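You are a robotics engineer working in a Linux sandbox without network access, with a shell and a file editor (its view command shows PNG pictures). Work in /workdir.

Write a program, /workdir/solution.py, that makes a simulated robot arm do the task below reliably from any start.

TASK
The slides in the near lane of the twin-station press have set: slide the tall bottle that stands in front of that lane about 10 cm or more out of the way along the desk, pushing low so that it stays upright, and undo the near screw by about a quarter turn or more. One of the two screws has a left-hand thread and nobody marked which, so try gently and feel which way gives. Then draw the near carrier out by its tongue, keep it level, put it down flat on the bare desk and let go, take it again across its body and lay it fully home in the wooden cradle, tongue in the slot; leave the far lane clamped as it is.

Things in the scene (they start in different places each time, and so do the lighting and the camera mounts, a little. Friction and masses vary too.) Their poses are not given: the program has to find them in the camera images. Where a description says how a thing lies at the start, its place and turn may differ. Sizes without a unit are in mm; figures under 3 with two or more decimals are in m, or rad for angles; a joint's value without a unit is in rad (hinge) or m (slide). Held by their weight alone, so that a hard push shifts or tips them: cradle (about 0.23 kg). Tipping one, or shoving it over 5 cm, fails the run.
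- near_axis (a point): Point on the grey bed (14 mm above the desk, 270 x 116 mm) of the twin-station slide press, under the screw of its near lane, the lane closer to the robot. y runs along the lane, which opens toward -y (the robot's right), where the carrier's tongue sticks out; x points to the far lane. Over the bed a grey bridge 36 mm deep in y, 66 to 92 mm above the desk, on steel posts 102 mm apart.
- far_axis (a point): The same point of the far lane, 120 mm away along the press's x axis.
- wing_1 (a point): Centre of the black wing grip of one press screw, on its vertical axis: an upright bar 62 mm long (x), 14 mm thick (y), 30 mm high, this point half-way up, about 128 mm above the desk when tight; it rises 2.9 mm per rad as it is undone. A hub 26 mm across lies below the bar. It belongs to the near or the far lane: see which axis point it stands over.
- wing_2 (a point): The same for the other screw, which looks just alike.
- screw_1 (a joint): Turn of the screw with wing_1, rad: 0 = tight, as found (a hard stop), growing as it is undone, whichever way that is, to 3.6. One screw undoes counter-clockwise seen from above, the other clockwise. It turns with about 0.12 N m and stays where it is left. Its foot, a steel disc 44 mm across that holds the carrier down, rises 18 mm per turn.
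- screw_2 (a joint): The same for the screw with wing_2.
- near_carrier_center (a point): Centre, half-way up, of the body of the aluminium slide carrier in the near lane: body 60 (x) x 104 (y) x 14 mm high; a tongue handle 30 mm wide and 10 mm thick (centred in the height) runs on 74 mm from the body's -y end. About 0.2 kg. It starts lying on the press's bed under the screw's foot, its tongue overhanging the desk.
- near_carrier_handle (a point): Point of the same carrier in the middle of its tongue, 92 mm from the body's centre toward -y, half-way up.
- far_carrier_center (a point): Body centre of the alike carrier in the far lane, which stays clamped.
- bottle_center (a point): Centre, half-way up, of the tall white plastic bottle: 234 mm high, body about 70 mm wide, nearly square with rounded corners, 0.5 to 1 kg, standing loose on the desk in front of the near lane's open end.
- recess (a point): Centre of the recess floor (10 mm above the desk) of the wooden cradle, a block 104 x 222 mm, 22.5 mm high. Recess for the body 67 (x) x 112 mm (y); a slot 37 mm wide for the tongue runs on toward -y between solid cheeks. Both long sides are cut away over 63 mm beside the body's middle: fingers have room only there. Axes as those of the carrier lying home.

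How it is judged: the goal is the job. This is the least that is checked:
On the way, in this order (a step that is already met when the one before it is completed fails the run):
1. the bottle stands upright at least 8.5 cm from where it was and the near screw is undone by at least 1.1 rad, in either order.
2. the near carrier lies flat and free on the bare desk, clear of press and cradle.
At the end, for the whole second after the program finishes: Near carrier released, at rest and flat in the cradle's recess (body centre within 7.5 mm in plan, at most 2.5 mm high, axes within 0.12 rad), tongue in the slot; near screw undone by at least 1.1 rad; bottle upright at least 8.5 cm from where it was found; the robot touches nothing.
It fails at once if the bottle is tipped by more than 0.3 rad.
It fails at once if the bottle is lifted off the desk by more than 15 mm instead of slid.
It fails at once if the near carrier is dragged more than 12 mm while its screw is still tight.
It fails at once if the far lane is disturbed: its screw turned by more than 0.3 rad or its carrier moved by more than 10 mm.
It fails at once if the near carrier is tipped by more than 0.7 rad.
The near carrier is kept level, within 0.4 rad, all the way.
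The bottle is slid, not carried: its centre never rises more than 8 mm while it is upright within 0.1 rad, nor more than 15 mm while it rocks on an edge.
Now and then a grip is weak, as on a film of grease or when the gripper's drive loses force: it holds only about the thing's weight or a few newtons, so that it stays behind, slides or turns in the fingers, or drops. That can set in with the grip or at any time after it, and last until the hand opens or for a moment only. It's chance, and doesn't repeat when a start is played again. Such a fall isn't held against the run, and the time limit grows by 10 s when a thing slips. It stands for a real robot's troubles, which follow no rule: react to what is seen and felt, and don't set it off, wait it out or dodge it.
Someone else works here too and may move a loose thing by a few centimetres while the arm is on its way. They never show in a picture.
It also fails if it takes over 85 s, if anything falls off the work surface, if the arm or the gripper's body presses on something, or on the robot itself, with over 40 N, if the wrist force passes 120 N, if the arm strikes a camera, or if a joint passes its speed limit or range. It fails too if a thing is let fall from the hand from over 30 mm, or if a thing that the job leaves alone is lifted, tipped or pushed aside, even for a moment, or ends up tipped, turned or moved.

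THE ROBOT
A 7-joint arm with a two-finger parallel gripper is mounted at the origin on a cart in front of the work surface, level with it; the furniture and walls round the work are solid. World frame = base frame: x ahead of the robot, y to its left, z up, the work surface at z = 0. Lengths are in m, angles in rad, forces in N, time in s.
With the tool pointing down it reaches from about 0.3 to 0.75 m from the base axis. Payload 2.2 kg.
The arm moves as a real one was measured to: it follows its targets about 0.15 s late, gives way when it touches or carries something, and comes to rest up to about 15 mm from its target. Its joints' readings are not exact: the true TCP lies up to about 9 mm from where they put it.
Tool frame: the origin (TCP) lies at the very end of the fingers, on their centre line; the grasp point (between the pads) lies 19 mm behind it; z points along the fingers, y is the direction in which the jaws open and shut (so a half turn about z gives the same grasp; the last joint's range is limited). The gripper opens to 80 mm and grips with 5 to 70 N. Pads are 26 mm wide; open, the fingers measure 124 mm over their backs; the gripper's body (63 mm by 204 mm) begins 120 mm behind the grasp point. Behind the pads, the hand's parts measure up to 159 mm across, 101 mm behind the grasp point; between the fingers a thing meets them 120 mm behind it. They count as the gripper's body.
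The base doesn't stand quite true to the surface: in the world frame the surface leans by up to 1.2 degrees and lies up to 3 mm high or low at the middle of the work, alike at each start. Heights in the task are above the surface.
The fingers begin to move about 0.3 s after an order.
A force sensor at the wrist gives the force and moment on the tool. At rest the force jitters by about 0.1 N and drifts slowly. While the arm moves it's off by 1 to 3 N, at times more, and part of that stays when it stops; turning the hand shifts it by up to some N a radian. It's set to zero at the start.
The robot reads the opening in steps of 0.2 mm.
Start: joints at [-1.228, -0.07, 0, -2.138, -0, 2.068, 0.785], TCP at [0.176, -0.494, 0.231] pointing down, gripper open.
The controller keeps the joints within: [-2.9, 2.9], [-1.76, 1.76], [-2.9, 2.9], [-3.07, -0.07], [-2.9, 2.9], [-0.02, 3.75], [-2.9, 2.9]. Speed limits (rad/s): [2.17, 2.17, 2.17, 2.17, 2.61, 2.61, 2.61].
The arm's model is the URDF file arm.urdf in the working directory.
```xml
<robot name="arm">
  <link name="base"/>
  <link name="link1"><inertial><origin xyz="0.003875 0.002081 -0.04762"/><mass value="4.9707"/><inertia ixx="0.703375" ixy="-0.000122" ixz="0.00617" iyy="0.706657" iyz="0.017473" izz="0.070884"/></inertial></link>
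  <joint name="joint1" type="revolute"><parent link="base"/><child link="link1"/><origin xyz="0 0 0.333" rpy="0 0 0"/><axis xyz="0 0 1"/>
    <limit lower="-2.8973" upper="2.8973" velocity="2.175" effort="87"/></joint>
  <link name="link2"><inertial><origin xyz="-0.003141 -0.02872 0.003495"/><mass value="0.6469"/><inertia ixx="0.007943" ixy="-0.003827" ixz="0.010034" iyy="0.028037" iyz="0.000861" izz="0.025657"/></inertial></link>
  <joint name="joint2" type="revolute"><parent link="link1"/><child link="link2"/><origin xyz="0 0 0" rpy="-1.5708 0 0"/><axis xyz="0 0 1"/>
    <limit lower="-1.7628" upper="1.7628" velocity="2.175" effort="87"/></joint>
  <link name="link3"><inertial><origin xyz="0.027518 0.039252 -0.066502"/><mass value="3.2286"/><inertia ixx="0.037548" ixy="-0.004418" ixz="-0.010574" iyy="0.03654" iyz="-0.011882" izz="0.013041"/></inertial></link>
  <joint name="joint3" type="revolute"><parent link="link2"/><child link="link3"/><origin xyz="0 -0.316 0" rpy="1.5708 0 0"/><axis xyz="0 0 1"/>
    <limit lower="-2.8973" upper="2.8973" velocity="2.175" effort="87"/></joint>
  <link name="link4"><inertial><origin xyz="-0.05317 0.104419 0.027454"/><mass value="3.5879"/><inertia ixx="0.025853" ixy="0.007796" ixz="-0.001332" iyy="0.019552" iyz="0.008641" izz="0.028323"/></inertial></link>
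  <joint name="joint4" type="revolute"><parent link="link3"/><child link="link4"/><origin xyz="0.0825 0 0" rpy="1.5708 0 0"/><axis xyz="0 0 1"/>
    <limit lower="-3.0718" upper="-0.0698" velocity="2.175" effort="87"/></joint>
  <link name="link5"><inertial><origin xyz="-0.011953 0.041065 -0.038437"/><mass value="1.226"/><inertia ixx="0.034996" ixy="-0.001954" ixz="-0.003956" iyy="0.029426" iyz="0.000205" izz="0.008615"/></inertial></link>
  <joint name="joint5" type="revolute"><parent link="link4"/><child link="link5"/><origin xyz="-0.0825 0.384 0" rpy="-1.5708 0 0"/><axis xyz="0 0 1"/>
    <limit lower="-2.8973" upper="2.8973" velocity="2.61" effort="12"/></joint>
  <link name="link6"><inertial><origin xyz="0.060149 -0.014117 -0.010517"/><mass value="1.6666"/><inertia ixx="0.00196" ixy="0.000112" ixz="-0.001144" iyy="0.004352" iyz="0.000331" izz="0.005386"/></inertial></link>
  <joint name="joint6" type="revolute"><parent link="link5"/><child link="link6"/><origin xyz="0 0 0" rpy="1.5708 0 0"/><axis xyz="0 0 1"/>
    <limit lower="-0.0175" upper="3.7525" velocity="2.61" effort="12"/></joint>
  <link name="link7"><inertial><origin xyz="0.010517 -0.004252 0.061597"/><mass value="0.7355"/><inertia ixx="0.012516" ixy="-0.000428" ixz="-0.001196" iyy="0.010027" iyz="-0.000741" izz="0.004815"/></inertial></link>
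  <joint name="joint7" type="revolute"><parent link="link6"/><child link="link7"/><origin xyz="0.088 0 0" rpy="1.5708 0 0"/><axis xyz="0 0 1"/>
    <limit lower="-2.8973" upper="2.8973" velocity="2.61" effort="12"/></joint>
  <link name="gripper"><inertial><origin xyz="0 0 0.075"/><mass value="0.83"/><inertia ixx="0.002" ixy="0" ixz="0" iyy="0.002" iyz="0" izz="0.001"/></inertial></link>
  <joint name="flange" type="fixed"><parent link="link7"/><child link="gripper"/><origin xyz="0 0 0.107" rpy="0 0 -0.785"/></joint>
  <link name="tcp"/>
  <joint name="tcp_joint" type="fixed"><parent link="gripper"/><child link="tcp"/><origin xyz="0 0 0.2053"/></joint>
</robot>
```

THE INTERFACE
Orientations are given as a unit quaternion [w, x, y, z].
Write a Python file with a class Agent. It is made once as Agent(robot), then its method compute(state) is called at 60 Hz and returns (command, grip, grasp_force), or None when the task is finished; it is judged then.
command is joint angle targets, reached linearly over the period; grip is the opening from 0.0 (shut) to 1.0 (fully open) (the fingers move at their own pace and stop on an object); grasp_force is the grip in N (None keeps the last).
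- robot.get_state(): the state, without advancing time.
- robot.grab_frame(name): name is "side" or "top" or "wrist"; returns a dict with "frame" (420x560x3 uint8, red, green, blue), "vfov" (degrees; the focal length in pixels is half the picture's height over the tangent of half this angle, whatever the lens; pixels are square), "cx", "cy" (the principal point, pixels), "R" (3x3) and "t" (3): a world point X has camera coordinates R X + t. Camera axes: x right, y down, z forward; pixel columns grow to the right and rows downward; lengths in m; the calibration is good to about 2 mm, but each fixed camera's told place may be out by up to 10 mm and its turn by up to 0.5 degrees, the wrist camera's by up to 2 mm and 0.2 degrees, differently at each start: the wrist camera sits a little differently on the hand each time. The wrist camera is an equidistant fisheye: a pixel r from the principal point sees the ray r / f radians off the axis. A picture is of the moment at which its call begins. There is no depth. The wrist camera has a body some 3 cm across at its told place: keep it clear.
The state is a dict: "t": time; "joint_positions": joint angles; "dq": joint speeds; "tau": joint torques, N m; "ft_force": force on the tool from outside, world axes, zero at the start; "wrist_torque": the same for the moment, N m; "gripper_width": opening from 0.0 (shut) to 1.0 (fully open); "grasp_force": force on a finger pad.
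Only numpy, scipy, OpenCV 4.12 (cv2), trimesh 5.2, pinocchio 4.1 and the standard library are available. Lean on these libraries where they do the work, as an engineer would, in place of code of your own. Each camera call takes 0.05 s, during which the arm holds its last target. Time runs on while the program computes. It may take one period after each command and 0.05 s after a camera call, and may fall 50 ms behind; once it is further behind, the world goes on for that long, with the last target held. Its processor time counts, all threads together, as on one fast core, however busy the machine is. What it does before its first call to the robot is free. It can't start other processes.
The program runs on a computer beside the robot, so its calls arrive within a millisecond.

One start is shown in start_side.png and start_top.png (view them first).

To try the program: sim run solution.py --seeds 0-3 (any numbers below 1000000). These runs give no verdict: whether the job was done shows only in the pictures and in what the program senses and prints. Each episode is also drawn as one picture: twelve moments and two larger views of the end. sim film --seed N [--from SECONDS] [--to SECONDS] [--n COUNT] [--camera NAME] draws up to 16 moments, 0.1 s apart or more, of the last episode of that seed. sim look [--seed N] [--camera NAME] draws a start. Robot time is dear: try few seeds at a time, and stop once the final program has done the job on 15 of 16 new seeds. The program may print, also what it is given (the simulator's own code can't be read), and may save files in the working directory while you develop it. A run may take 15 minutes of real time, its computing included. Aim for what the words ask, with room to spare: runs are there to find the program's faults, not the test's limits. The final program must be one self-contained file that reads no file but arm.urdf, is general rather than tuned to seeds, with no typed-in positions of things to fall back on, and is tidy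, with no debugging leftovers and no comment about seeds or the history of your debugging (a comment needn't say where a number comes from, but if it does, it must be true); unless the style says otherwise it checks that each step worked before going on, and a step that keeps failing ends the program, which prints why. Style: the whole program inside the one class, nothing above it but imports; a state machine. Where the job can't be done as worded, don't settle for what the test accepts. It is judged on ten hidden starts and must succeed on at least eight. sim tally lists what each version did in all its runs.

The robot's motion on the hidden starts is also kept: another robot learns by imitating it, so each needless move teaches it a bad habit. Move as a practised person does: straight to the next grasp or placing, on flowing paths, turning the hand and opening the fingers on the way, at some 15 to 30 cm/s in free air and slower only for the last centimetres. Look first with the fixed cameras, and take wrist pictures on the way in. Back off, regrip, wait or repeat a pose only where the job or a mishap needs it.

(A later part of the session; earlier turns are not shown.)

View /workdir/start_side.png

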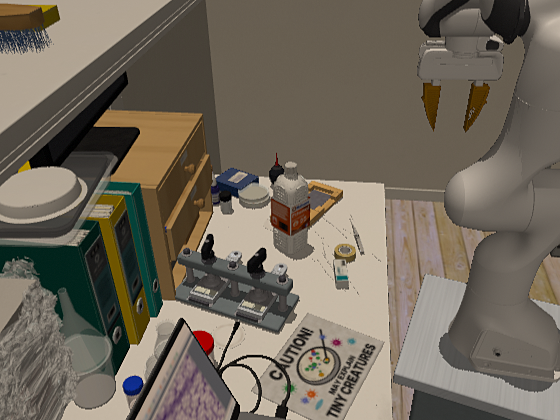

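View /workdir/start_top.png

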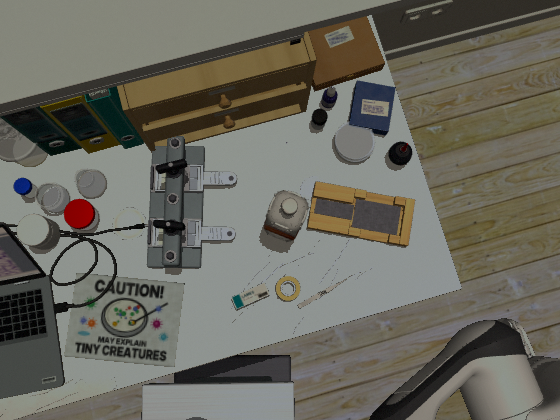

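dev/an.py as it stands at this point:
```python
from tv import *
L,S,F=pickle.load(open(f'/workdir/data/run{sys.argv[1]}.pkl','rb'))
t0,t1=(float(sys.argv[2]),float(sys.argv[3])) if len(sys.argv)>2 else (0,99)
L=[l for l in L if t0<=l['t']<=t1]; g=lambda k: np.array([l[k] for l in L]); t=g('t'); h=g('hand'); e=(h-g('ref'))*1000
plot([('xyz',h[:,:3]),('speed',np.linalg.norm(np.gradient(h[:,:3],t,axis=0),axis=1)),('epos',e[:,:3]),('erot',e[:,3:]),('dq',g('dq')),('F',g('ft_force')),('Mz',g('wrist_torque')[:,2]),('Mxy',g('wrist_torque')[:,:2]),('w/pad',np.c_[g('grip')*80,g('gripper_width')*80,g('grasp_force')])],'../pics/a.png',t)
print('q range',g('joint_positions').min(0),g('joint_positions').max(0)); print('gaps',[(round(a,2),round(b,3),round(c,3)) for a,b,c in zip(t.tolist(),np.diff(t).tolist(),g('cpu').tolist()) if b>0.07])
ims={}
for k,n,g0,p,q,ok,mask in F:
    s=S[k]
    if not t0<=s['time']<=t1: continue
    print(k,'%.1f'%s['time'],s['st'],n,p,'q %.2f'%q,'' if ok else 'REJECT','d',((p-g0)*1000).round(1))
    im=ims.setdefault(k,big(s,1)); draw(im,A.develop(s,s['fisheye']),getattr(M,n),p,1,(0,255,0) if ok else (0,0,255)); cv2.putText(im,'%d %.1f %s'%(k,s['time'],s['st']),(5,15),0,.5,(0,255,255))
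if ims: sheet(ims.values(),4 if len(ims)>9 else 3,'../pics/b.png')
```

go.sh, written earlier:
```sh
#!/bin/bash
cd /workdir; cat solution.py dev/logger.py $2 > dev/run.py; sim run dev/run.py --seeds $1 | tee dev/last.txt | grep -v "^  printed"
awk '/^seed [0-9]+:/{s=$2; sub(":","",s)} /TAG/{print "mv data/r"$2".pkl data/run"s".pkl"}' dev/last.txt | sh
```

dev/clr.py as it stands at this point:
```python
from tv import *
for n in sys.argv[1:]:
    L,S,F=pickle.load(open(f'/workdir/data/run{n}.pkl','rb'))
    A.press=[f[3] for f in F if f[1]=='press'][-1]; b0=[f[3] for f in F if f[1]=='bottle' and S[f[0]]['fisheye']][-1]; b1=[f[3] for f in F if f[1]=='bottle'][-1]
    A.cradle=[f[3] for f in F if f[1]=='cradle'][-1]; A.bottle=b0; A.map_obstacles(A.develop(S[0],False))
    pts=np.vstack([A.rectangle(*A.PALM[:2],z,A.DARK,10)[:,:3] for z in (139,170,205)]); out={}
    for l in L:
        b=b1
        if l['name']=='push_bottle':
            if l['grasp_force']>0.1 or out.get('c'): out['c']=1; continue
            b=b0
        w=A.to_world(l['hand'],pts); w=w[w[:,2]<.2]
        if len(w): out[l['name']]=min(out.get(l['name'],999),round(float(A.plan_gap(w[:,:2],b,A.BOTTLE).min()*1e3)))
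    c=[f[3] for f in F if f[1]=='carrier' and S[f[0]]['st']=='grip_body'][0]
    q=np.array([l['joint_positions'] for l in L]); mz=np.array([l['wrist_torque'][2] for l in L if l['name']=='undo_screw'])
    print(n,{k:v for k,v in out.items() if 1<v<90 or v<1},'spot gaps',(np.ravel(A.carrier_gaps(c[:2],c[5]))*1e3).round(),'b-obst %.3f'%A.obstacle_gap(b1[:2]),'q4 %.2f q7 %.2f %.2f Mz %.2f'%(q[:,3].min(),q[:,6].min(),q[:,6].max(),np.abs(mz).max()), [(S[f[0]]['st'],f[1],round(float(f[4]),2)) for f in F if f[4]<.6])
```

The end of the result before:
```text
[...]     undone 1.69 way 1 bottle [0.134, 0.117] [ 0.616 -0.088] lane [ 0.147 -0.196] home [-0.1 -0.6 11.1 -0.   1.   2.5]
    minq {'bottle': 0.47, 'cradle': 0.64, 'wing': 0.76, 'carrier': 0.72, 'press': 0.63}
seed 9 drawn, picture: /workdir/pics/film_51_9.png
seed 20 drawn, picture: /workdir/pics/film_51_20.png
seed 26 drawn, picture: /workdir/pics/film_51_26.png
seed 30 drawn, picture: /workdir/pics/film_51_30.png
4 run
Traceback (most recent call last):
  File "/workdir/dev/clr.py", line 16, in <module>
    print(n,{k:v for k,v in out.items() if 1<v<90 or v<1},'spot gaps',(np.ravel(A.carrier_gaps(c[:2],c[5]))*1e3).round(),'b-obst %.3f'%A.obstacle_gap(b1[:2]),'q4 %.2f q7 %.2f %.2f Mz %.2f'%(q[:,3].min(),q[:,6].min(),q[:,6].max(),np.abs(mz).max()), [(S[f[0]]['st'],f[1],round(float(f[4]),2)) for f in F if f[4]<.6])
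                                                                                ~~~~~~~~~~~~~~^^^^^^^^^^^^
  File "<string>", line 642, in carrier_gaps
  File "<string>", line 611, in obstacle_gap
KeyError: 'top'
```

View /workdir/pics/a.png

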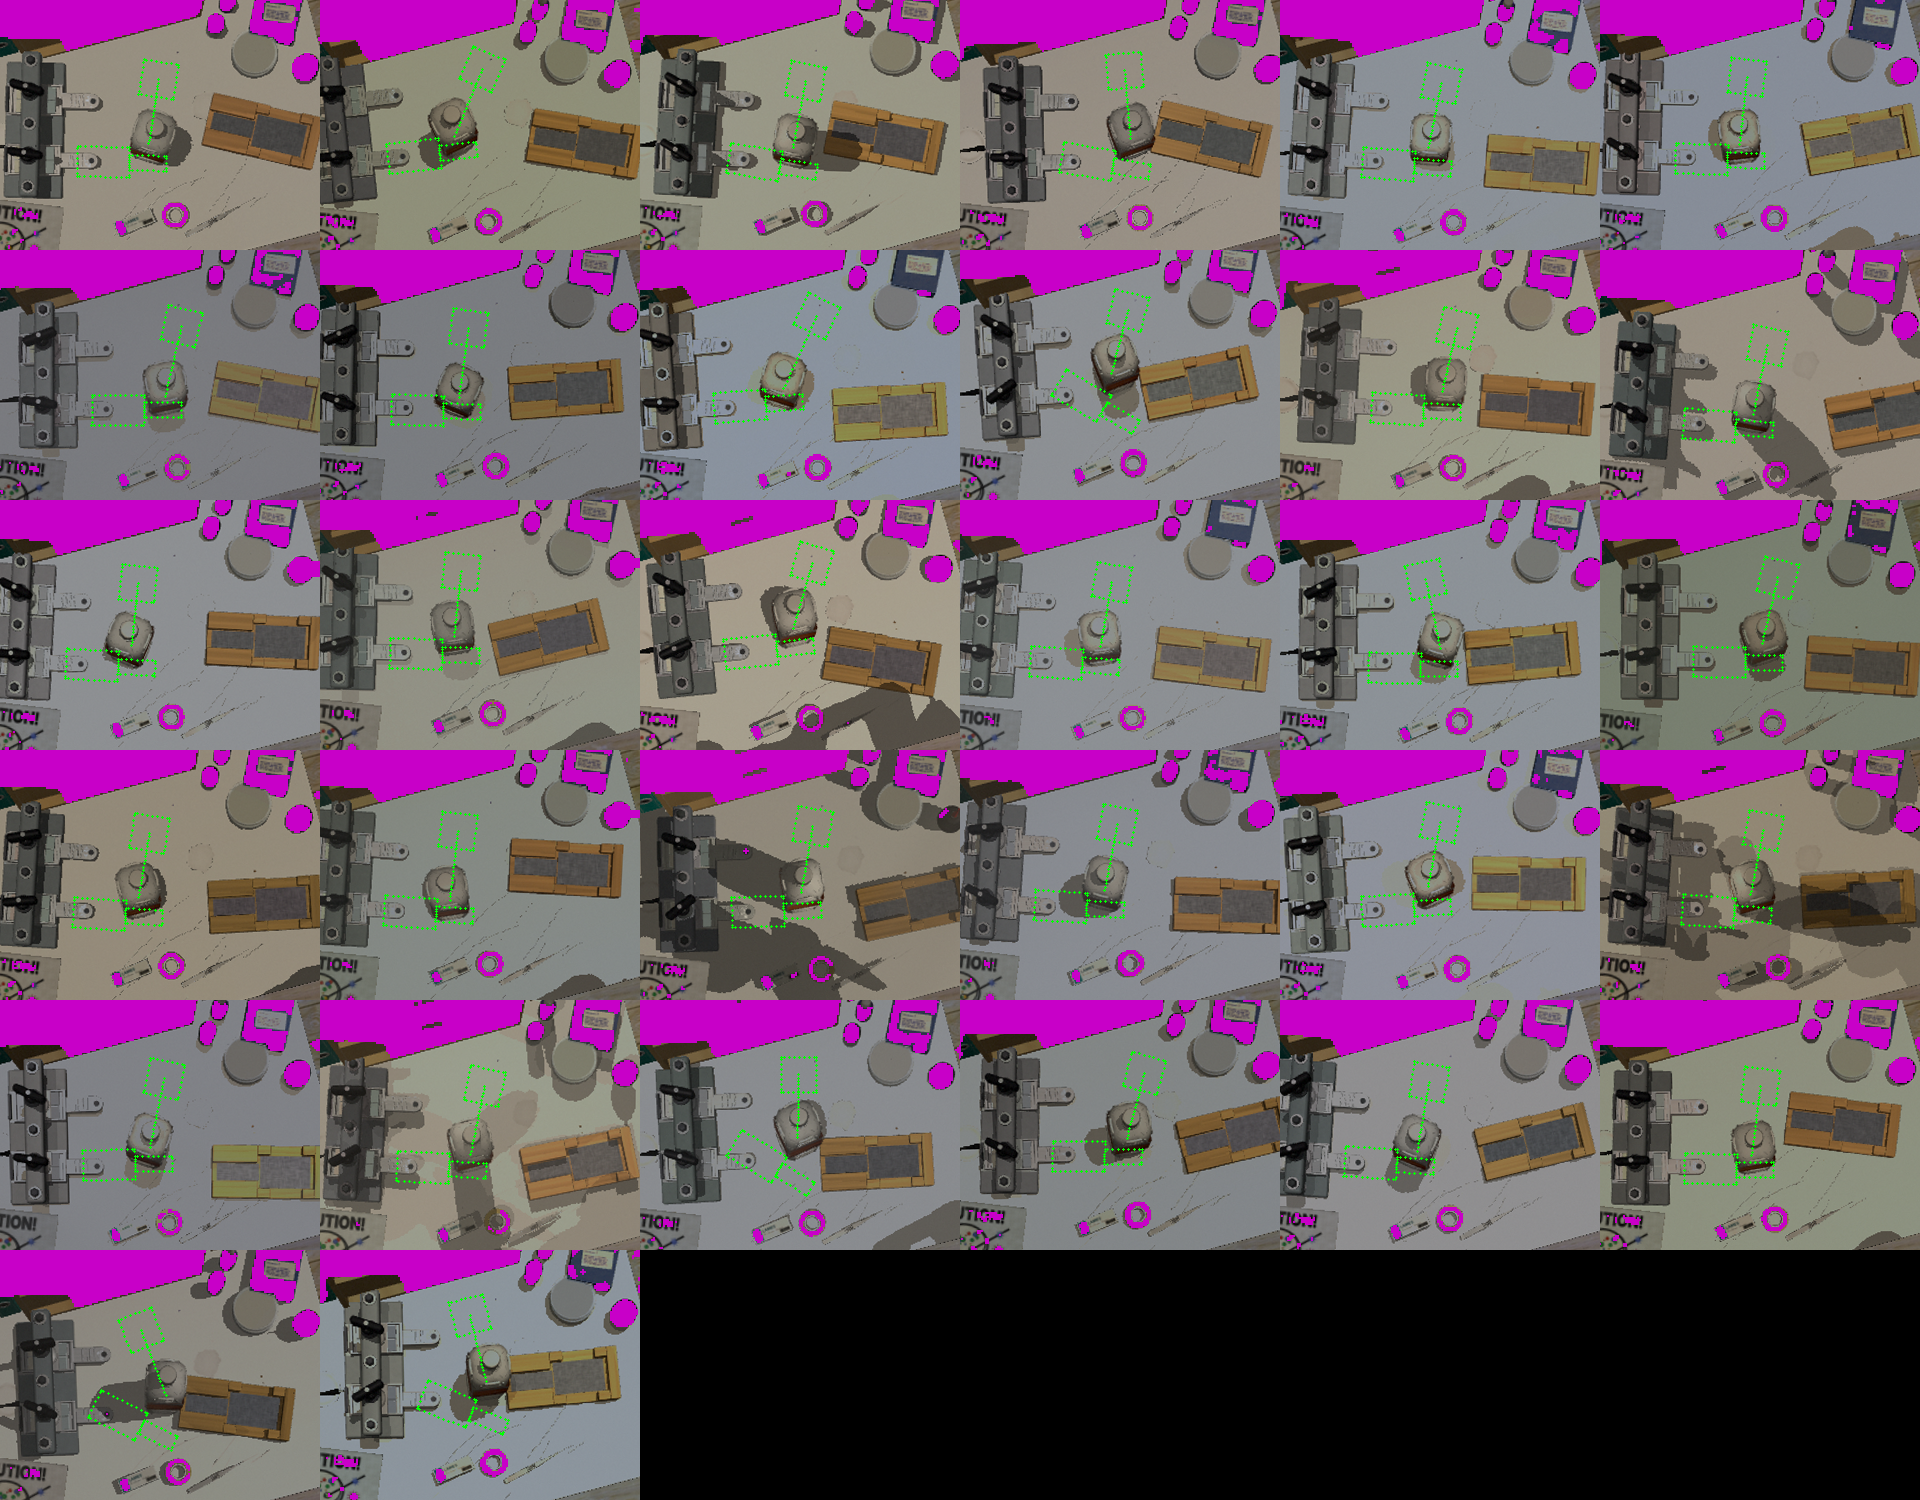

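```bash
cd /workdir/dev; export OMP_NUM_THREADS=1; sed -i "s/A.cradle=\[f\[3\] for f in F if f\[1\]=='cradle'\]\[-1\]; A.bottle=b0; A.map_obstacles(A.develop(S\[0\],False))/cs=[f[3] for f in F if f[1]=='cradle']; A.cradle=cs[0]; A.bottle=b0; A.press_seen_by={'top':F[0][3]}; A.map_obstacles(A.develop(S[0],False)); A.cradle=cs[-1]; print('   cradle',[((c-cs[0])[:2]*1e3).round().tolist() for c in cs[1:]])/" clr.py; python clr.py 9 20 26 30; python an.py 30 | grep bottle; python an.py 9 | grep bottle
```

View /workdir/pics/a.png

```text
   cradle [[0.0, -0.0], [-22.0, -16.0], [-22.0, -16.0], [-25.0, -23.0], [-25.0, -22.0], [-25.0, -22.0]]
9 {'push_bottle': 24, 'grip_wing': 27, 'draw_out': 38, 'grip_body': 47, 'lay_in_cradle': 43} spot gaps [26. 25. 36.] b-obst 0.074 q4 -2.91 q7 -2.76 1.56 Mz 0.23 [('survey', 'press', 0.54), ('draw_out', 'bottle', 0.57)]
   cradle [[0.0, 0.0], [-10.0, 22.0], [-10.0, 22.0], [-15.0, 20.0], [-16.0, 20.0], [-15.0, 19.0]]
20 {'push_bottle': 25, 'grip_wing': 29, 'draw_out': 31, 'grip_body': 30, 'lay_in_cradle': 33} spot gaps [26. 56. 68.] b-obst 0.113 q4 -2.95 q7 -2.76 1.49 Mz 0.25 []
   cradle [[0.0, 0.0], [15.0, -15.0], [15.0, -15.0], [13.0, -23.0], [16.0, -20.0], [16.0, -20.0]]
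26 {'push_bottle': 26, 'grip_wing': 17, 'draw_out': 28, 'grip_body': 22, 'lay_in_cradle': 21, 'check_home': 86} spot gaps [21. 18. 53.] b-obst 0.098 q4 -2.93 q7 -2.62 1.80 Mz 0.21 [('survey', 'press', 0.53)]
   cradle [[0.0, 0.0], [18.0, 5.0], [18.0, 5.0], [12.0, -6.0], [14.0, -2.0], [14.0, -2.0]]
30 {'push_bottle': 27, 'grip_wing': 17, 'grip_tongue': 46, 'draw_out': 17, 'grip_body': 17, 'lay_in_cradle': 16} spot gaps [25. 12. 20.] b-obst 0.103 q4 -2.94 q7 -2.80 1.93 Mz 0.18 [('push_bottle', 'bottle', 0.47), ('check_lane', 'bottle', 0.53), ('draw_out', 'bottle', 0.5)]
1 0.1 survey bottle [ 0.5058 -0.1181  0.002  -0.018  -0.008  -0.0589] q 0.96  d [ 52.2  32.8  -0.2   0.    0.  -97.4]
2 2.4 push_bottle cradle [ 0.4576 -0.3037  0.005  -0.018  -0.008   3.0107] q 0.93  d [ 0.   0.  -0.   0.  -0.  -0.1]
3 2.5 push_bottle bottle [ 0.5064 -0.1235  0.0001 -0.018  -0.0081 -0.0762] q 0.47  d [ 17.4   9.   -2.1  -0.   -0.1 -17.2]
4 2.8 push_bottle bottle [ 0.5051 -0.1257  0.0012 -0.0178 -0.0081 -0.075 ] q 0.62  d [-1.2 -2.2  1.1  0.2  0.   1.1]
8 10.9 check_lane bottle [ 0.617  -0.087   0.0022 -0.018  -0.008  -0.1658] q 0.53  d [ -1.5  -1.2  -0.1   0.    0.  -90.8]
11 13.3 draw_out bottle [ 0.6156 -0.0876  0.0022 -0.018  -0.008  -0.1621] q 0.50  d [-1.3 -0.6 -0.1  0.  -0.   3.8]
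1 0.1 survey bottle [ 0.5163 -0.0776  0.0013 -0.018  -0.008   0.4077] q 0.84  d [ 19.8  74.7  -1.2   0.   -0.  336.9]
2 2.3 push_bottle cradle [ 0.5194 -0.3063  0.0054 -0.018  -0.008  -2.9341] q 0.98  d [ 0. -0. -0.  0.  0.  0.]
3 2.4 push_bottle bottle [ 0.5268 -0.1141  0.0037 -0.0168 -0.0079  0.3714] q 0.84  d [ -6.3 -10.8   1.7   1.2   0.1 -36.3]
4 2.8 push_bottle bottle [ 0.5237 -0.1135  0.0048 -0.0158 -0.0076  0.3782] q 0.94  d [-3.2  0.6  1.1  1.   0.2  6.8]
8 10.5 check_lane bottle [ 0.6566 -0.1264  0.0034 -0.018  -0.008   0.1019] q 0.61  d [  -2.4  -12.3    0.2    0.    -0.  -276.3]
11 13.3 draw_out bottle [ 0.6567 -0.127   0.0034 -0.018  -0.008   0.1137] q 0.57  d [ 0.1 -0.7  0.1  0.  -0.  11.8]
```

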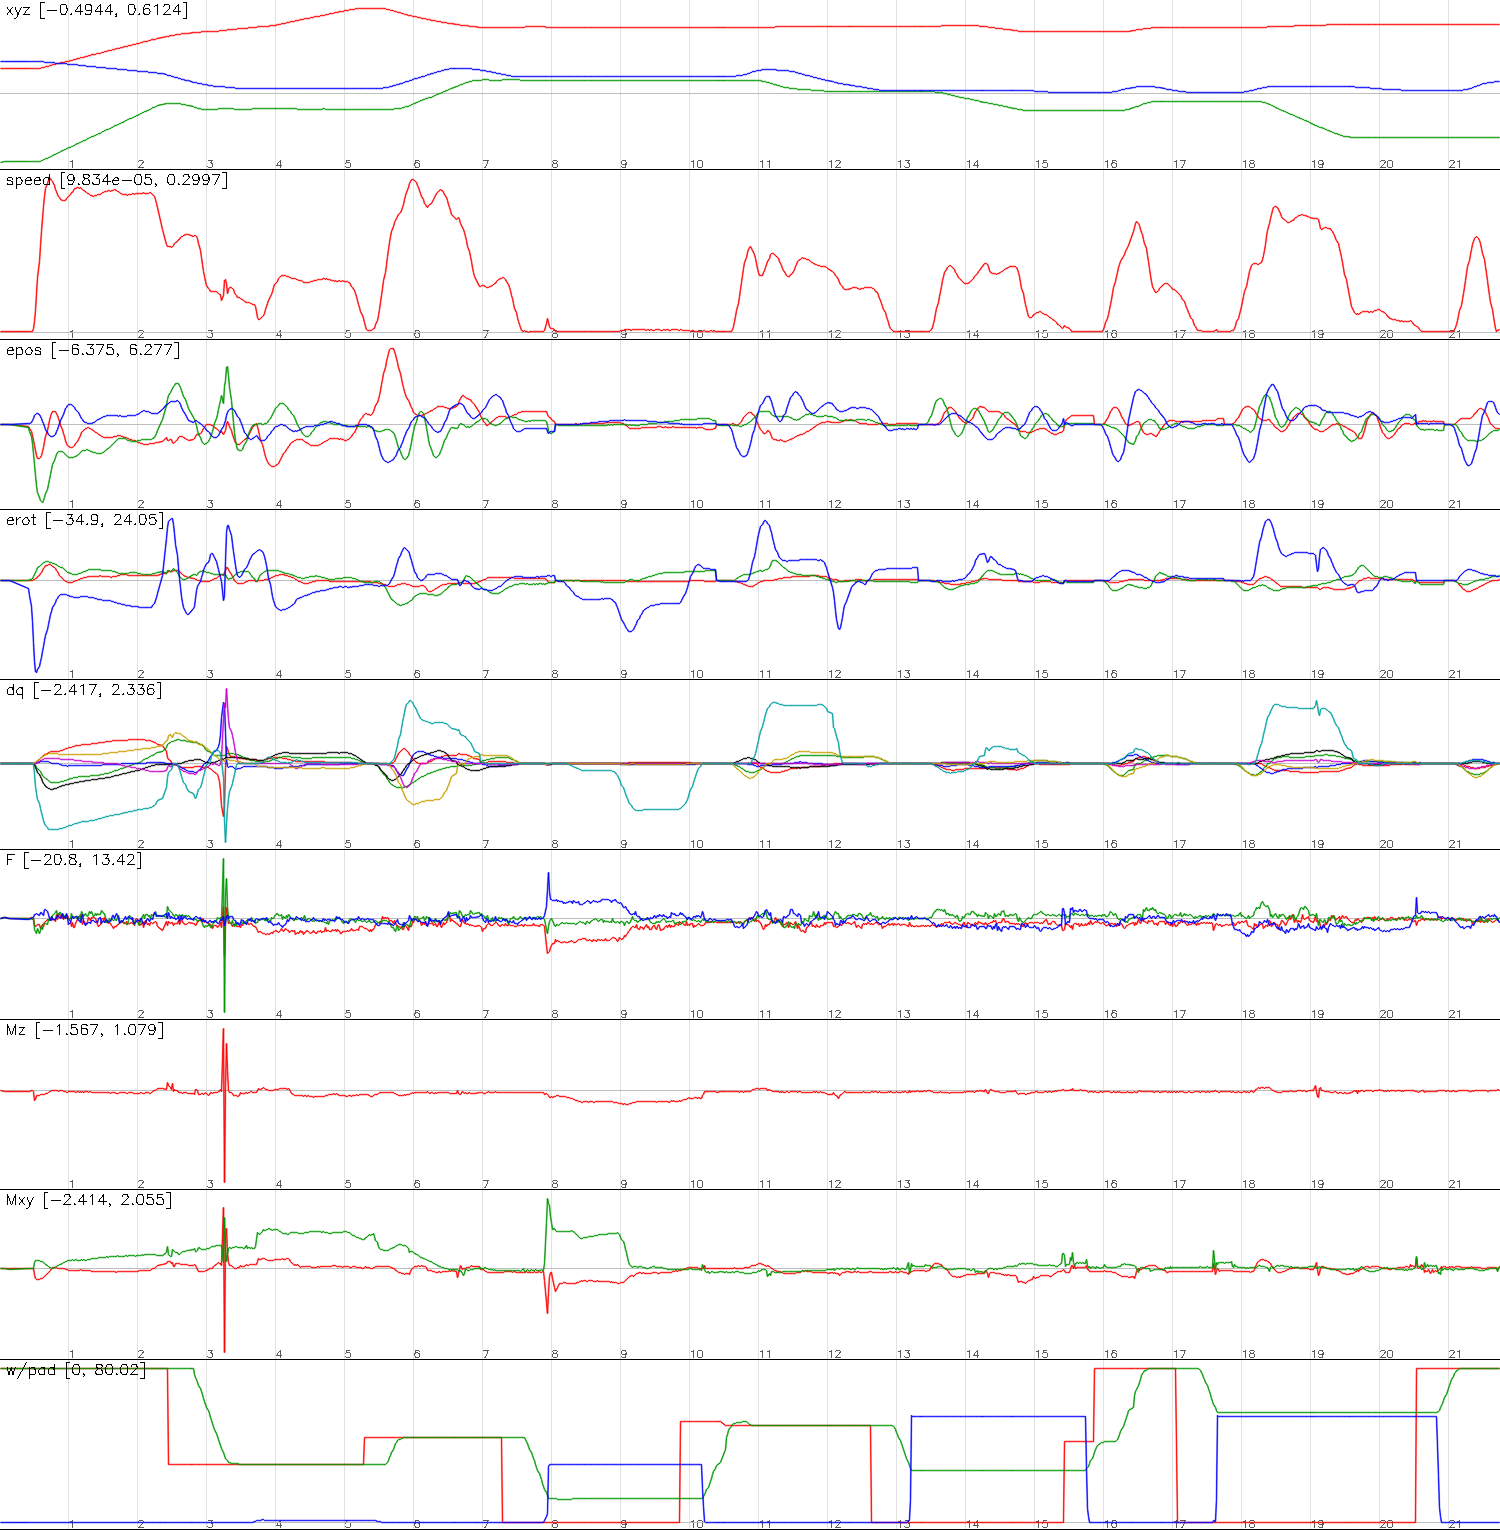

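```bash
cd /workdir && sed -n 1,480p solution.py
```

```bash
cd /workdir && sed -n 480,1000p solution.py
```

```bash
cd /workdir && ls . dev data && cat dev/go.sh dev/t8.py dev/faults.py dev/ed.py; cat dev/log*.py 2>/dev/null
```

```text
import itertools
from collections import Counter, deque
from types import SimpleNamespace

import cv2
import numpy as np
import pinocchio as pin


class Agent:
    """Clears the bottle away, undoes the near screw and moves the near carrier to the cradle.

    A state machine: each state is a generator that yields once per control period and returns
    the name of the next state.

    A pose is (x, y, z, lean about x, lean about y, yaw). A thing's origin is on its underside;
    the press's is under the near screw. The hand's pose is that of the TCP, with z up along the
    fingers and x toward the wrist camera. Boxes are (x range, y range, z range) in mm; all other
    lengths are in m, except in the edge models.
    """

    BED = ((-74, 194), (-54, 61.3), (0, 14))
    BRIDGE = ((-70, 190), (-18, 18), (66, 92))
    WING = ((-31, 31), (-7, 7), (113, 149))
    BODY = ((-30, 30), (-52, 52), (0, 14))
    TONGUE = ((-15, 15), (-126, -52), (2, 12))
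    FAR_BODY = ((85, 155), (-56, 56), (14, 28))
    FAR_TONGUE = ((98, 142), (-126, -52), (16, 26))
    BOTTLE = ((-35, 35), (-35, 35), (0, 190))
    LABEL = ((-33.2, 33.2), (-33.2, 33.2), (62, 142))
    CRADLE = ((-51.5, 51.5), (-143.3, 76.3), (0, 22))
    PALM = ((-32, 32), (-102, 102), (139, 205))
    FINGERS = ((-16, 16), (-60, 60), (0, 139))
    BED_TOP, RECESS_FLOOR, HANDLE = 0.014, 0.010, -0.084
    DESK_LEAN = (-0.018, -0.008)  # of the desk against the arm's base, measured with the wrist camera

    DARK = np.array([-1.0, -1.0, -1.0]) / 1.8
    WOOD = np.array([1.0, 0.0, -1.0]) / 0.3
    RED = np.array([1.0, -1.4, 0.4]) / 0.3
    ANY = np.zeros(3)
    # Brightness and two hues from log(R, G, B), each scaled so that 1 is a clear difference.
    TONES = np.array([[1, 1, 1], [1, 0, -1], [-1, 2, -1]], np.float32) / np.float32([[0.7], [0.09], [0.09]])

    # How far a fit may stray from its first guess in each of the six coordinates.
    IN_PLAN = (0.05, 0.05, 1e-5, 1e-5, 1e-5, 0.5)
    HELD = (0.05, 0.05, 0.0003, 0.002, 0.002, 0.5)
    STANDING = (0.05, 0.05, 0.005, 0.002, 0.002, 0.5)
    LOOSE = (0.05, 0.05, 0.02, 0.08, 0.08, 0.5)

    PERIOD = 1 / 60
    OPENING = 0.08
    FAST, NEAR, TOUCH, TURN_RATE = 0.27, 0.1, 0.02, 1.8
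    PUSH_HEIGHT, PUSH_REACH = 0.031, 0.047
    TIP_HEIGHT, CARRY_HEIGHT = 0.0035, 0.039
    # Where along the carrier it may be gripped, best first; only the first set fits the cutaways.
    BODY_GRIPS, SPARE_GRIPS = (-0.011, 0.0, 0.011), (-0.036, 0.036, -0.075, -0.1)
    WING_FORCE, CARRIER_FORCE = 30.0, 55.0
    SCREW_TURN, SCREW_ENOUGH, SCREW_RISE = 1.7, 1.45, 0.0029
    WRIST_MIDDLE, WRIST_RANGE = 0.785, 2.78
    ATTEMPTS = 5

    # The arm's own servo, approximately: joint and flange stiffness and damping, dry friction,
    # the weight that it does not make up for, and its delay in periods.
    JOINT_K, FLANGE_K = np.diag([40, 30, 50, 25, 35, 25, 10.0]), np.repeat([750, 15.0], 3)
    JOINT_D, FLANGE_D = np.diag([4, 6, 5, 5, 3, 2, 1.0]), np.repeat([37, 2.0], 3)
    FRICTION = np.array([0.7, 0.9, 0.6, 0.8, 0.7, 0.8, 0.42])
    SAG, DELAY = 3.0, 5
    SMOOTHING = (15, 9)

    def __init__(self, robot):
        cv2.setNumThreads(1)
        self.robot = robot
        self.arm = pin.buildModelFromUrdf("arm.urdf")
        self.arm_data = self.arm.createData()
        self.tcp_frame, self.flange_frame = (self.arm.getFrameId(n) for n in ("tcp", "gripper"))
        self.models = self.build_models()

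        self.press = self.wing = self.bottle = self.cradle = self.carrier = None
        self.press_seen_by = {}
        self.obstacle_gap = None
        self.bottle_origins = []
        self.pushed = self.rested = False
        self.tight_yaw, self.undo_way, self.undone = None, 0, 0.0
        self.in_hand = self.held_width = self.fallback = self.free_wrench = None

        self.opening, self.grip_force, self.payload = self.OPENING, self.WING_FORCE, 0.0
        self.lead = None
        self.route = deque()
        self.turn_rate = self.TURN_RATE
        self.soft = self.shooting = False
        self.friction_sign, self.trim = np.zeros(7), np.zeros(7)

        self.states = {
            "survey": self.survey, "push_bottle": self.push_bottle, "grip_wing": self.grip_wing,
            "undo_screw": self.undo_screw, "check_lane": self.check_lane,
            "grip_tongue": self.grip_tongue, "draw_out": self.draw_out, "grip_body": self.grip_body,
            "lay_in_cradle": self.lay_in_cradle, "check_home": self.check_home,
            "free_carrier": self.free_carrier, "set_down": self.set_down, "find_carrier": self.find_carrier}
        self.failures, self.misses = Counter(), Counter()
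        self.state_name, self.running = "survey", self.survey()

    # ------------------------------------------------------------------ state machine

    def compute(self, state):
        self.sense(state)
        while self.state_name not in ("done", "failed"):
            try:
                next(self.running)
                return self.servo(), self.opening / self.OPENING, self.grip_force
            except StopIteration as end:
                self.state_name = end.value
                if end.value in self.states:
                    self.running = self.states[end.value]()
        return None

    def retry(self, reason, next_state=None):
        """Note that the present state failed; name the state that tries again, or give up."""
        self.failures[self.state_name] += 1
        if self.failures[self.state_name] >= self.ATTEMPTS:
            print(f"{self.time:.1f} s: giving up, {self.state_name} keeps failing: {reason}")
            return "failed"
        print(f"{self.time:.1f} s: {self.state_name}: {reason}; trying again")
        return next_state or self.state_name

    def survey(self):
        """Find everything with the fixed cameras, anywhere within the arm's reach."""
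        models = self.models
        self.press_seen_by = {}
        top = yield from self.shoot("top")
        side = yield from self.shoot("side")
        middle, reach = np.array([0.525, 0, 0, *self.DESK_LEAN, 0]), (0.225, 0.5)
        self.press = self.locate(models.press, top, middle, reach, 0.4, 0.004)
        self.cradle = self.locate(models.cradle, top, middle, reach, np.pi, 0.009)
        if self.press is None or self.cradle is None:
            return self.retry("the top camera does not show both press and cradle")
        self.wing = self.locate(models.wing, top, self.press, 0.003, np.pi / 2)
        self.bottle = self.locate(models.bottle, side, self.shifted(self.press, y=-0.25), 0.15,
                                  np.pi / 2, 0.005)
        if self.wing is None or self.bottle is None:
            return self.retry("the near wing or the bottle is not to be seen")
        from_side = self.locate(models.press, side, self.press, 0.05, 0.03, 0.004)
        self.press_seen_by = {"top": self.press, "side": self.press if from_side is None else from_side}
        self.bottle[:3] += self.press[:3] - self.press_seen_by["side"][:3]
        self.bottle_origins = [self.bottle[:2]]
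        self.map_obstacles(top)
        return "push_bottle"

    def push_bottle(self):
        """Slide the bottle aside with both fingertips, low down, the palm leaning back from it."""
        self.opening = self.OPENING
        departure = [self.rise_to(0.19)] if self.over_press() else []
        heading, distance = self.choose_push()
        sightings = []

        def plan():
            back = -self.PUSH_REACH
            return departure + [
                (self.pushing_pose(heading, back - 0.085, 0.14), self.FAST),
                (self.pushing_pose(heading, back - 0.035, self.PUSH_HEIGHT + 0.022), 0.18),
                (self.pushing_pose(heading, back - 0.012, self.PUSH_HEIGHT), 0.08),
                (self.pushing_pose(heading, back + 0.008, self.PUSH_HEIGHT), 0.045),
                (self.pushing_pose(heading, back + distance, self.PUSH_HEIGHT), 0.1)]

        def look():
            nonlocal heading, distance
            if not sightings:
                self.update("cradle", (yield from self.shoot("top")), 0.06, 0.35, 0.006)
            sightings.append(self.update("bottle", (yield from self.shoot("wrist")), 0.06, 0.5, 0.004))
            heading, distance = self.choose_push()
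            return len(sightings) < 2 or any(sightings)

        def blocked():
            if len(self.route) <= 4 and self.hand[2] < 0.13:
                self.opening = 0.03
            return self.jolt()[2] > 10 or np.linalg.norm(self.wrench[:2]) > 25

        cues = [lambda z=z: len(self.route) <= 4 and self.hand[2] < z for z in (0.145, 0.09)]
        arrived = yield from self.follow(plan, blocked, look, cues, entry=-4, settle=20)
        if not self.pushed:
            self.bottle_origins[1:] = [self.bottle[:2]]
        way = np.array([np.cos(heading), np.sin(heading)])
        travel = max((self.hand[:2] - self.bottle[:2]) @ way + self.PUSH_REACH, 0)
        self.pushed |= travel > 0
        self.bottle = self.on_desk(self.bottle[:2] + travel * way, self.bottle[5])
        if not (arrived and self.pad_force > 0.1 and self.bottle_is_aside()):
            yield from self.follow(lambda: [self.leave_bottle(), plan()[-5]])
            if not (self.update("bottle", (yield from self.shoot("side")), 0.15, np.pi / 2, 0.005)
                    and self.bottle_is_aside()):
                return self.retry("the bottle is not out of the way")
        return "check_lane" if self.undone > self.SCREW_ENOUGH else "grip_wing"

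    def grip_wing(self):
        self.opening = 0.044
        departure = [self.rise_to(0.19)]
        if not self.over_press():
            over = self.shifted(self.press, x=0.015, y=-0.075, z=0.18)
            over[5] = 0.2 * self.hand[5] + 0.8 * self.wing_grip()[5]
            departure = [self.leave_bottle(), (over, self.FAST)]

        def plan():
            grip = self.wing_grip()
            return departure + [(self.shifted(grip, z=0.058), 0.22), (grip, self.NEAR)]

        def look():
            picture = yield from self.shoot("wrist")
            sightings.append(self.update("press", picture, 0.035, 0.04))
            self.wing = np.r_[self.shifted(self.press, z=self.SCREW_RISE * self.undone)[:5], self.wing[5]]
            self.update("wing", picture, 0.006, 0.25, 0.002, self.IN_PLAN)
            return len(sightings) < 2 or any(sightings)

        sightings = []
        cues = self.within(plan, 0.09, 0.055)
        arrived = yield from self.follow(plan, self.bumped, look, cues, fingers=(0.0, self.WING_FORCE))
        if arrived and (yield from self.gripped(0.014)):
            if self.tight_yaw is None:
                self.tight_yaw = self.wing[5]
            return "undo_screw"
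        yield from self.release(0.05)
        return self.retry("no firm grip on the wing")

    def undo_screw(self):
        """Twist gently; carry on if the screw gives, and go the other way if it does not."""
        start, width, free_torque = self.hand.copy(), self.width, self.free_wrench[5]
        room = self.wrist_room(start)
        for way in [self.undo_way] if self.undo_way else [1, -1]:
            def stopped(way=way):
                limit = 0.33 if way * (self.hand[5] - start[5]) < 0.15 else 0.8
                return -way * (self.wrench[5] - free_torque) > limit or abs(self.width - width) > 0.003

            angle = min(self.SCREW_TURN - self.undone, room[way])
            tried = start + [0, 0, 0, 0, 0, way * 0.16]
            end = start + [0, 0, self.SCREW_RISE * angle, 0, 0, way * angle]
            if (yield from self.follow(lambda: [(tried, self.NEAR)], stopped, turn_rate=0.22, settle=0)):
                yield from self.follow(lambda: [(end, self.NEAR)], stopped, turn_rate=1.4,
                                       fingers=(0.052, self.grip_force))
            if way * (self.hand[5] - start[5]) > 0.25:
                break
        yield from self.release(0.052, 0.016)
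        self.wing[2] += self.hand[2] - start[2]
        self.wing[5] += self.hand[5] - start[5]
        self.update("wing", (yield from self.shoot("wrist")), 0.006, np.pi / 2, 0.002, self.IN_PLAN)
        self.undone = (way * (self.wing[5] - self.tight_yaw) + 0.5) % np.pi - 0.5
        if self.undone > 0.2:
            self.undo_way = way
        if self.undone < self.SCREW_ENOUGH:
            return self.retry(f"the screw is undone by only {self.undone:.2f} rad", "grip_wing")
        return "check_lane"

    def check_lane(self):
        """See whether the loose things are still where they were left."""
        yield from self.recheck_desk()
        if not self.bottle_is_aside():
            return self.retry("the bottle is in the way", "push_bottle")
        self.carrier = self.shifted(self.press, z=self.BED_TOP)
        return "grip_tongue"

    def grip_tongue(self):
        departure = []
        if self.over_press():
            over = self.shifted(self.press, y=-0.06, z=0.165)
            over[5] = 0.6 * self.hand[5] + 0.4 * self.carrier_grip(self.HANDLE)[5]
            departure = [self.rise_to(0.172), (over, self.FAST)]
        if (yield from self.grip_carrier(self.HANDLE, departure, 0.06, (0.075, 0.045))):
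            return "draw_out"
        return self.retry("no firm grip on the tongue", "find_carrier")

    def draw_out(self):
        """Draw the carrier out along the lane, level, and lower it until it meets the desk."""
        yield from self.recheck_desk()
        spot, first_hold = self.choose_spot(), self.in_hand
        along = self.to_local(self.press, self.carrier[:3])[1]
        past_posts = self.shifted(self.carrier, y=min(-0.06 - along, 0), z=0.0015)
        level = max(self.to_local(spot, past_posts[:3])[2], 0.006)

        def plan():
            return [(self.hand_for(pose), speed) for pose, speed in (
                (past_posts, 0.11), (self.shifted(spot, z=level), 0.12),
                (self.shifted(spot, z=0.006), 0.05), (self.shifted(spot, z=-0.012), self.TOUCH))]

        def look():
            picture = yield from self.shoot("wrist")
            self.hide_press(picture)
            return (self.see_in_hand(picture)
                    and abs(self.in_hand.translation[0] - first_hold.translation[0]) < 0.018)

        yield from self.follow(plan, lambda: self.bumped(14) or self.landed(spot), look,
                               self.within(plan, 0.085, 0.04), entry=-3)
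        if self.lost() or np.linalg.norm(self.carrier[:3] - spot[:3]) > 0.01:
            return self.retry("the carrier did not come along to the desk", "find_carrier")
        yield from self.release(0.042, 0.009)
        self.carrier = self.on_desk(self.carrier[:2], self.carrier[5])
        return "grip_body"

    def grip_body(self):
        departure = [self.rise_to(0.035)] if self.hand[2] < 0.03 else []
        along = self.choose_grip() if self.rested else self.BODY_GRIPS[0]
        if (yield from self.grip_carrier(along, departure, 0.045, (0.07, 0.036))):
            return "lay_in_cradle"
        return self.retry("no firm grip on the carrier's body", "find_carrier")

    def lay_in_cradle(self):
        """Carry the carrier low, turning it on the way, and lower it until it meets the floor."""
        start, sightings = self.carrier, []
        lifted = self.hand_for(self.on_desk(start[:2], start[5], self.CARRY_HEIGHT))
        swing = self.choose_swing(lifted, self.hand_for(self.shifted(self.cradle, z=self.CARRY_HEIGHT)))

        def plan():
            descent = ((self.CARRY_HEIGHT, 0.15), (0.017, 0.035), (self.RECESS_FLOOR - 0.012, self.TOUCH))
            return ([(lifted, 0.13)] + [(pose, 0.24) for pose in swing]
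                    + [(self.hand_for(self.shifted(self.cradle, z=z)), speed) for z, speed in descent])

        def look():
            picture = yield from self.shoot("wrist")
            held = self.see_in_hand(picture)
            self.hide_box(picture, self.bottle, self.BOTTLE)
            sightings.append(self.update("cradle", picture, 0.06, 0.35, 0.005) and held)
            return len(sightings) < 2 or any(sightings)

        cues = self.within(plan, 0.11) + [lambda: len(self.route) < 3 and self.within(plan, 0.0415)[0]()]
        yield from self.follow(plan, lambda: self.bumped(7) or self.landed(self.home()), look, cues, entry=-3,
                               cancel=lambda: self.weak() and len(self.route) > len(swing) + 1)
        if self.lost():
            return self.retry("the carrier slipped from the fingers", "find_carrier")
        if self.is_home(self.carrier):
            return "check_home"
        self.fallback = start if np.linalg.norm(self.carrier[:2] - start[:2]) < 0.06 else self.carrier
        if self.weak():
            return self.retry("the grip went weak", "set_down")
        again = self.failures["lay_in_cradle"] % 2 == 0
        return self.retry("the carrier did not come down in the recess", None if again else "set_down")

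    def check_home(self):
        """Let go, draw the hand up and see that the carrier lies in the recess."""
        yield from self.release(self.OPENING)
        yield from self.follow(lambda: [self.rise_to(0.075)])
        picture = yield from self.shoot("wrist")
        seen = self.locate(self.models.carrier, picture, self.home(), 0.02, 0.1, freedom=self.HELD)
        self.hide_box(picture, self.carrier, self.BODY, self.TONGUE)
        self.update("cradle", picture, 0.02, 0.1, 0.005, self.IN_PLAN)
        if seen is None or not self.is_home(seen):
            return self.retry("the carrier is not to be seen in the recess", "find_carrier")
        print(f"{self.time:.1f} s: the carrier lies home in the cradle")
        return "done"

    def free_carrier(self):
        """Take a hemmed-in carrier wherever the fingers fit, to set it down where there is room."""
        if not (yield from self.grip_carrier(self.choose_grip(), [], 0.045, (0.07, 0.036))):
            return self.retry("no firm grip on the carrier", "find_carrier")
        self.fallback = self.choose_spot()
        lifted, above = (self.hand_for(self.on_desk(pose[:2], pose[5], self.CARRY_HEIGHT))
                         for pose in (self.carrier, self.fallback))
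        legs = [(lifted, self.NEAR)] + [(pose, 0.18) for pose in self.choose_swing(lifted, above) + [above]]
        if not (yield from self.follow(lambda: legs, self.bumped, settle=8)):
            self.fallback = self.carrier
        return "set_down"

    def set_down(self):
        """Lower a badly held carrier until it meets something, so that it can be taken afresh."""
        place = self.hand_for(self.fallback)
        above, below = (self.shifted(place, z=z) for z in (0.008, -self.CARRY_HEIGHT - 0.005))
        above[2] = min(above[2], self.lead[2])
        yield from self.follow(lambda: [(above, self.NEAR), (below, 0.025)], lambda: self.jolt()[2] > 5)
        return "find_carrier"

    def find_carrier(self):
        """Let go, draw the hand up, see where the carrier has got to and choose how to take it."""
        yield from self.release(min(self.width + 0.016, self.OPENING), 0.012)
        self.opening = self.OPENING
        yield from self.follow(lambda: [self.rise_to(0.08 + 0.03 * self.failures["find_carrier"])])
        yield from self.release(self.OPENING, self.OPENING)
        picture = yield from self.shoot("wrist")
        self.hide_press(picture)
        self.hide_box(picture, self.bottle, self.BOTTLE)
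        guess = self.on_desk(self.carrier[:2], self.carrier[5], self.RECESS_FLOOR)
        guess = self.search(self.models.carrier, picture, guess, 0.11, 0.8, 0.0035)
        found = self.fit_carrier(picture, guess, self.STANDING, 0.9)
        if found is None:
            return self.retry("the carrier is not to be seen")
        clear = self.is_clear(found)
        flat = self.on_desk(found[:2], found[5])
        self.carrier = flat if clear and np.linalg.norm(found[3:5] - flat[3:5]) < 0.06 else found
        self.carrier[2] = max(self.carrier[2], flat[2])
        if not (self.rested or clear):
            return "grip_tongue"
        self.hide_box(picture, found, self.BODY, self.TONGUE)
        self.update("cradle", picture, 0.05, 0.3, 0.005, self.IN_PLAN)
        if self.choose_grip() in self.SPARE_GRIPS:
            return self.retry("the fingers have no room beside the carrier's middle", "free_carrier")
        return "grip_body"

    # ------------------------------------------------------------------ shared steps and checks

    def grip_carrier(self, along, departure, hover, look_from):
        """Come down over the carrier and close across it; true if the grip is good."""
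        width, shut, sightings = self.carrier_width(along), (0.0, self.CARRIER_FORCE), []
        self.opening = min(width + 0.02, self.OPENING)

        def plan():
            grip = self.carrier_grip(along)
            return departure + [(self.shifted(grip, z=hover), 0.2), (grip, 0.085)]

        def look():
            picture = yield from self.shoot("wrist")
            self.hide_press(picture)
            sightings.append(self.update("carrier", picture, 0.045, 0.35, freedom=self.IN_PLAN))
            self.rested |= sightings[-1] and self.is_clear(self.carrier)
            return len(sightings) < len(look_from) or (any(sightings) and (self.rested or along == self.HANDLE))

        arrived = yield from self.follow(plan, lambda: self.bumped(7), look,
                                         self.within(plan, *look_from), fingers=shut)
        if not arrived and np.linalg.norm((self.hand - self.carrier_grip(along))[:3]) < 0.006:
            touched = self.shifted(self.hand, z=0.001)
            arrived = yield from self.follow(lambda: [(touched, self.NEAR)], fingers=shut)
        if not arrived:
            self.misses[along] += 1
        if not (arrived and (yield from self.gripped(width))):
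            return False
        self.misses.clear()
        self.in_hand = self.se3(self.hand).inverse() * self.se3(self.carrier)
        self.held_width, self.soft, self.payload = self.width, False, 2.0
        return True

    def gripped(self, width):
        """Wait for the closing fingers to stop; true if they hold something of that width firmly."""
        self.soft, self.free_wrench = True, self.wrench
        widths, deadline = deque(maxlen=6), self.time + 1.0
        while self.time < deadline and not (len(widths) == 6 and np.ptp(widths) < 0.0005):
            if self.width < width + 0.004:
                widths.append(self.width)
            yield
        self.halt()
        return max(width - 0.012, width / 3) < self.width < width + 0.004 and not self.weak()

    def release(self, opening, slack=0.007):
        """Open the fingers and wait until they stand clear of what they held."""
        wanted, deadline = min(self.width + slack, opening - 0.002), self.time + 1.5
        self.opening, self.soft, self.payload, self.held_width = opening, True, 0.0, None
        while self.width < wanted and self.time < deadline:
            yield
        self.halt()
        self.soft = False

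    def shoot(self, camera):
        """Take a picture. A fixed camera's is shifted so that it agrees on where the press is."""
        self.shooting = True
        yield
        self.shooting = False
        shot = dict(self.robot.grab_frame(camera))
        if camera in self.press_seen_by:
            shot["t"] = shot["t"] - np.dot(shot["R"], (self.press - self.press_seen_by[camera])[:3])
        picture = self.develop(shot, camera == "wrist")
        if camera == "wrist":
            self.hide_fingers(picture, self.hand, self.width)
        else:
            self.hide_box(picture, self.hand, self.PALM, self.FINGERS)
        picture.hand = self.se3(self.hand)
        self.sense(self.robot.get_state())
        return picture

    def update(self, thing, picture, reach, turn, step=0.003, freedom=None):
        """Correct a thing's pose from a picture; true if it was seen."""
        pose = self.locate(getattr(self.models, thing), picture, getattr(self, thing),
                           reach, turn, step, freedom)
        if pose is not None:
            setattr(self, thing, pose)
        return pose is not None

    def recheck_desk(self):
        top = yield from self.shoot("top")
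        self.update("cradle", top, 0.07, 0.4, 0.006)
        self.update("bottle", top, 0.05, np.pi / 2)

    def fit_carrier(self, picture, guess, freedom, good_enough):
        """The carrier near the guess, leaning as the guess does unless a pitch fits clearly better."""
        model = self.models.carrier
        best, best_share = self.match(model, picture, guess, 0.025, 0.03, 0.003, freedom)
        if best_share < good_enough:
            to_beat = best_share + 0.1
            for pitch in (0, -0.1, 0.1, -0.22, 0.22):
                pose, share = self.match(model, picture, self.pitched(guess, pitch), 0.025, 0, 0.003, self.LOOSE)
```

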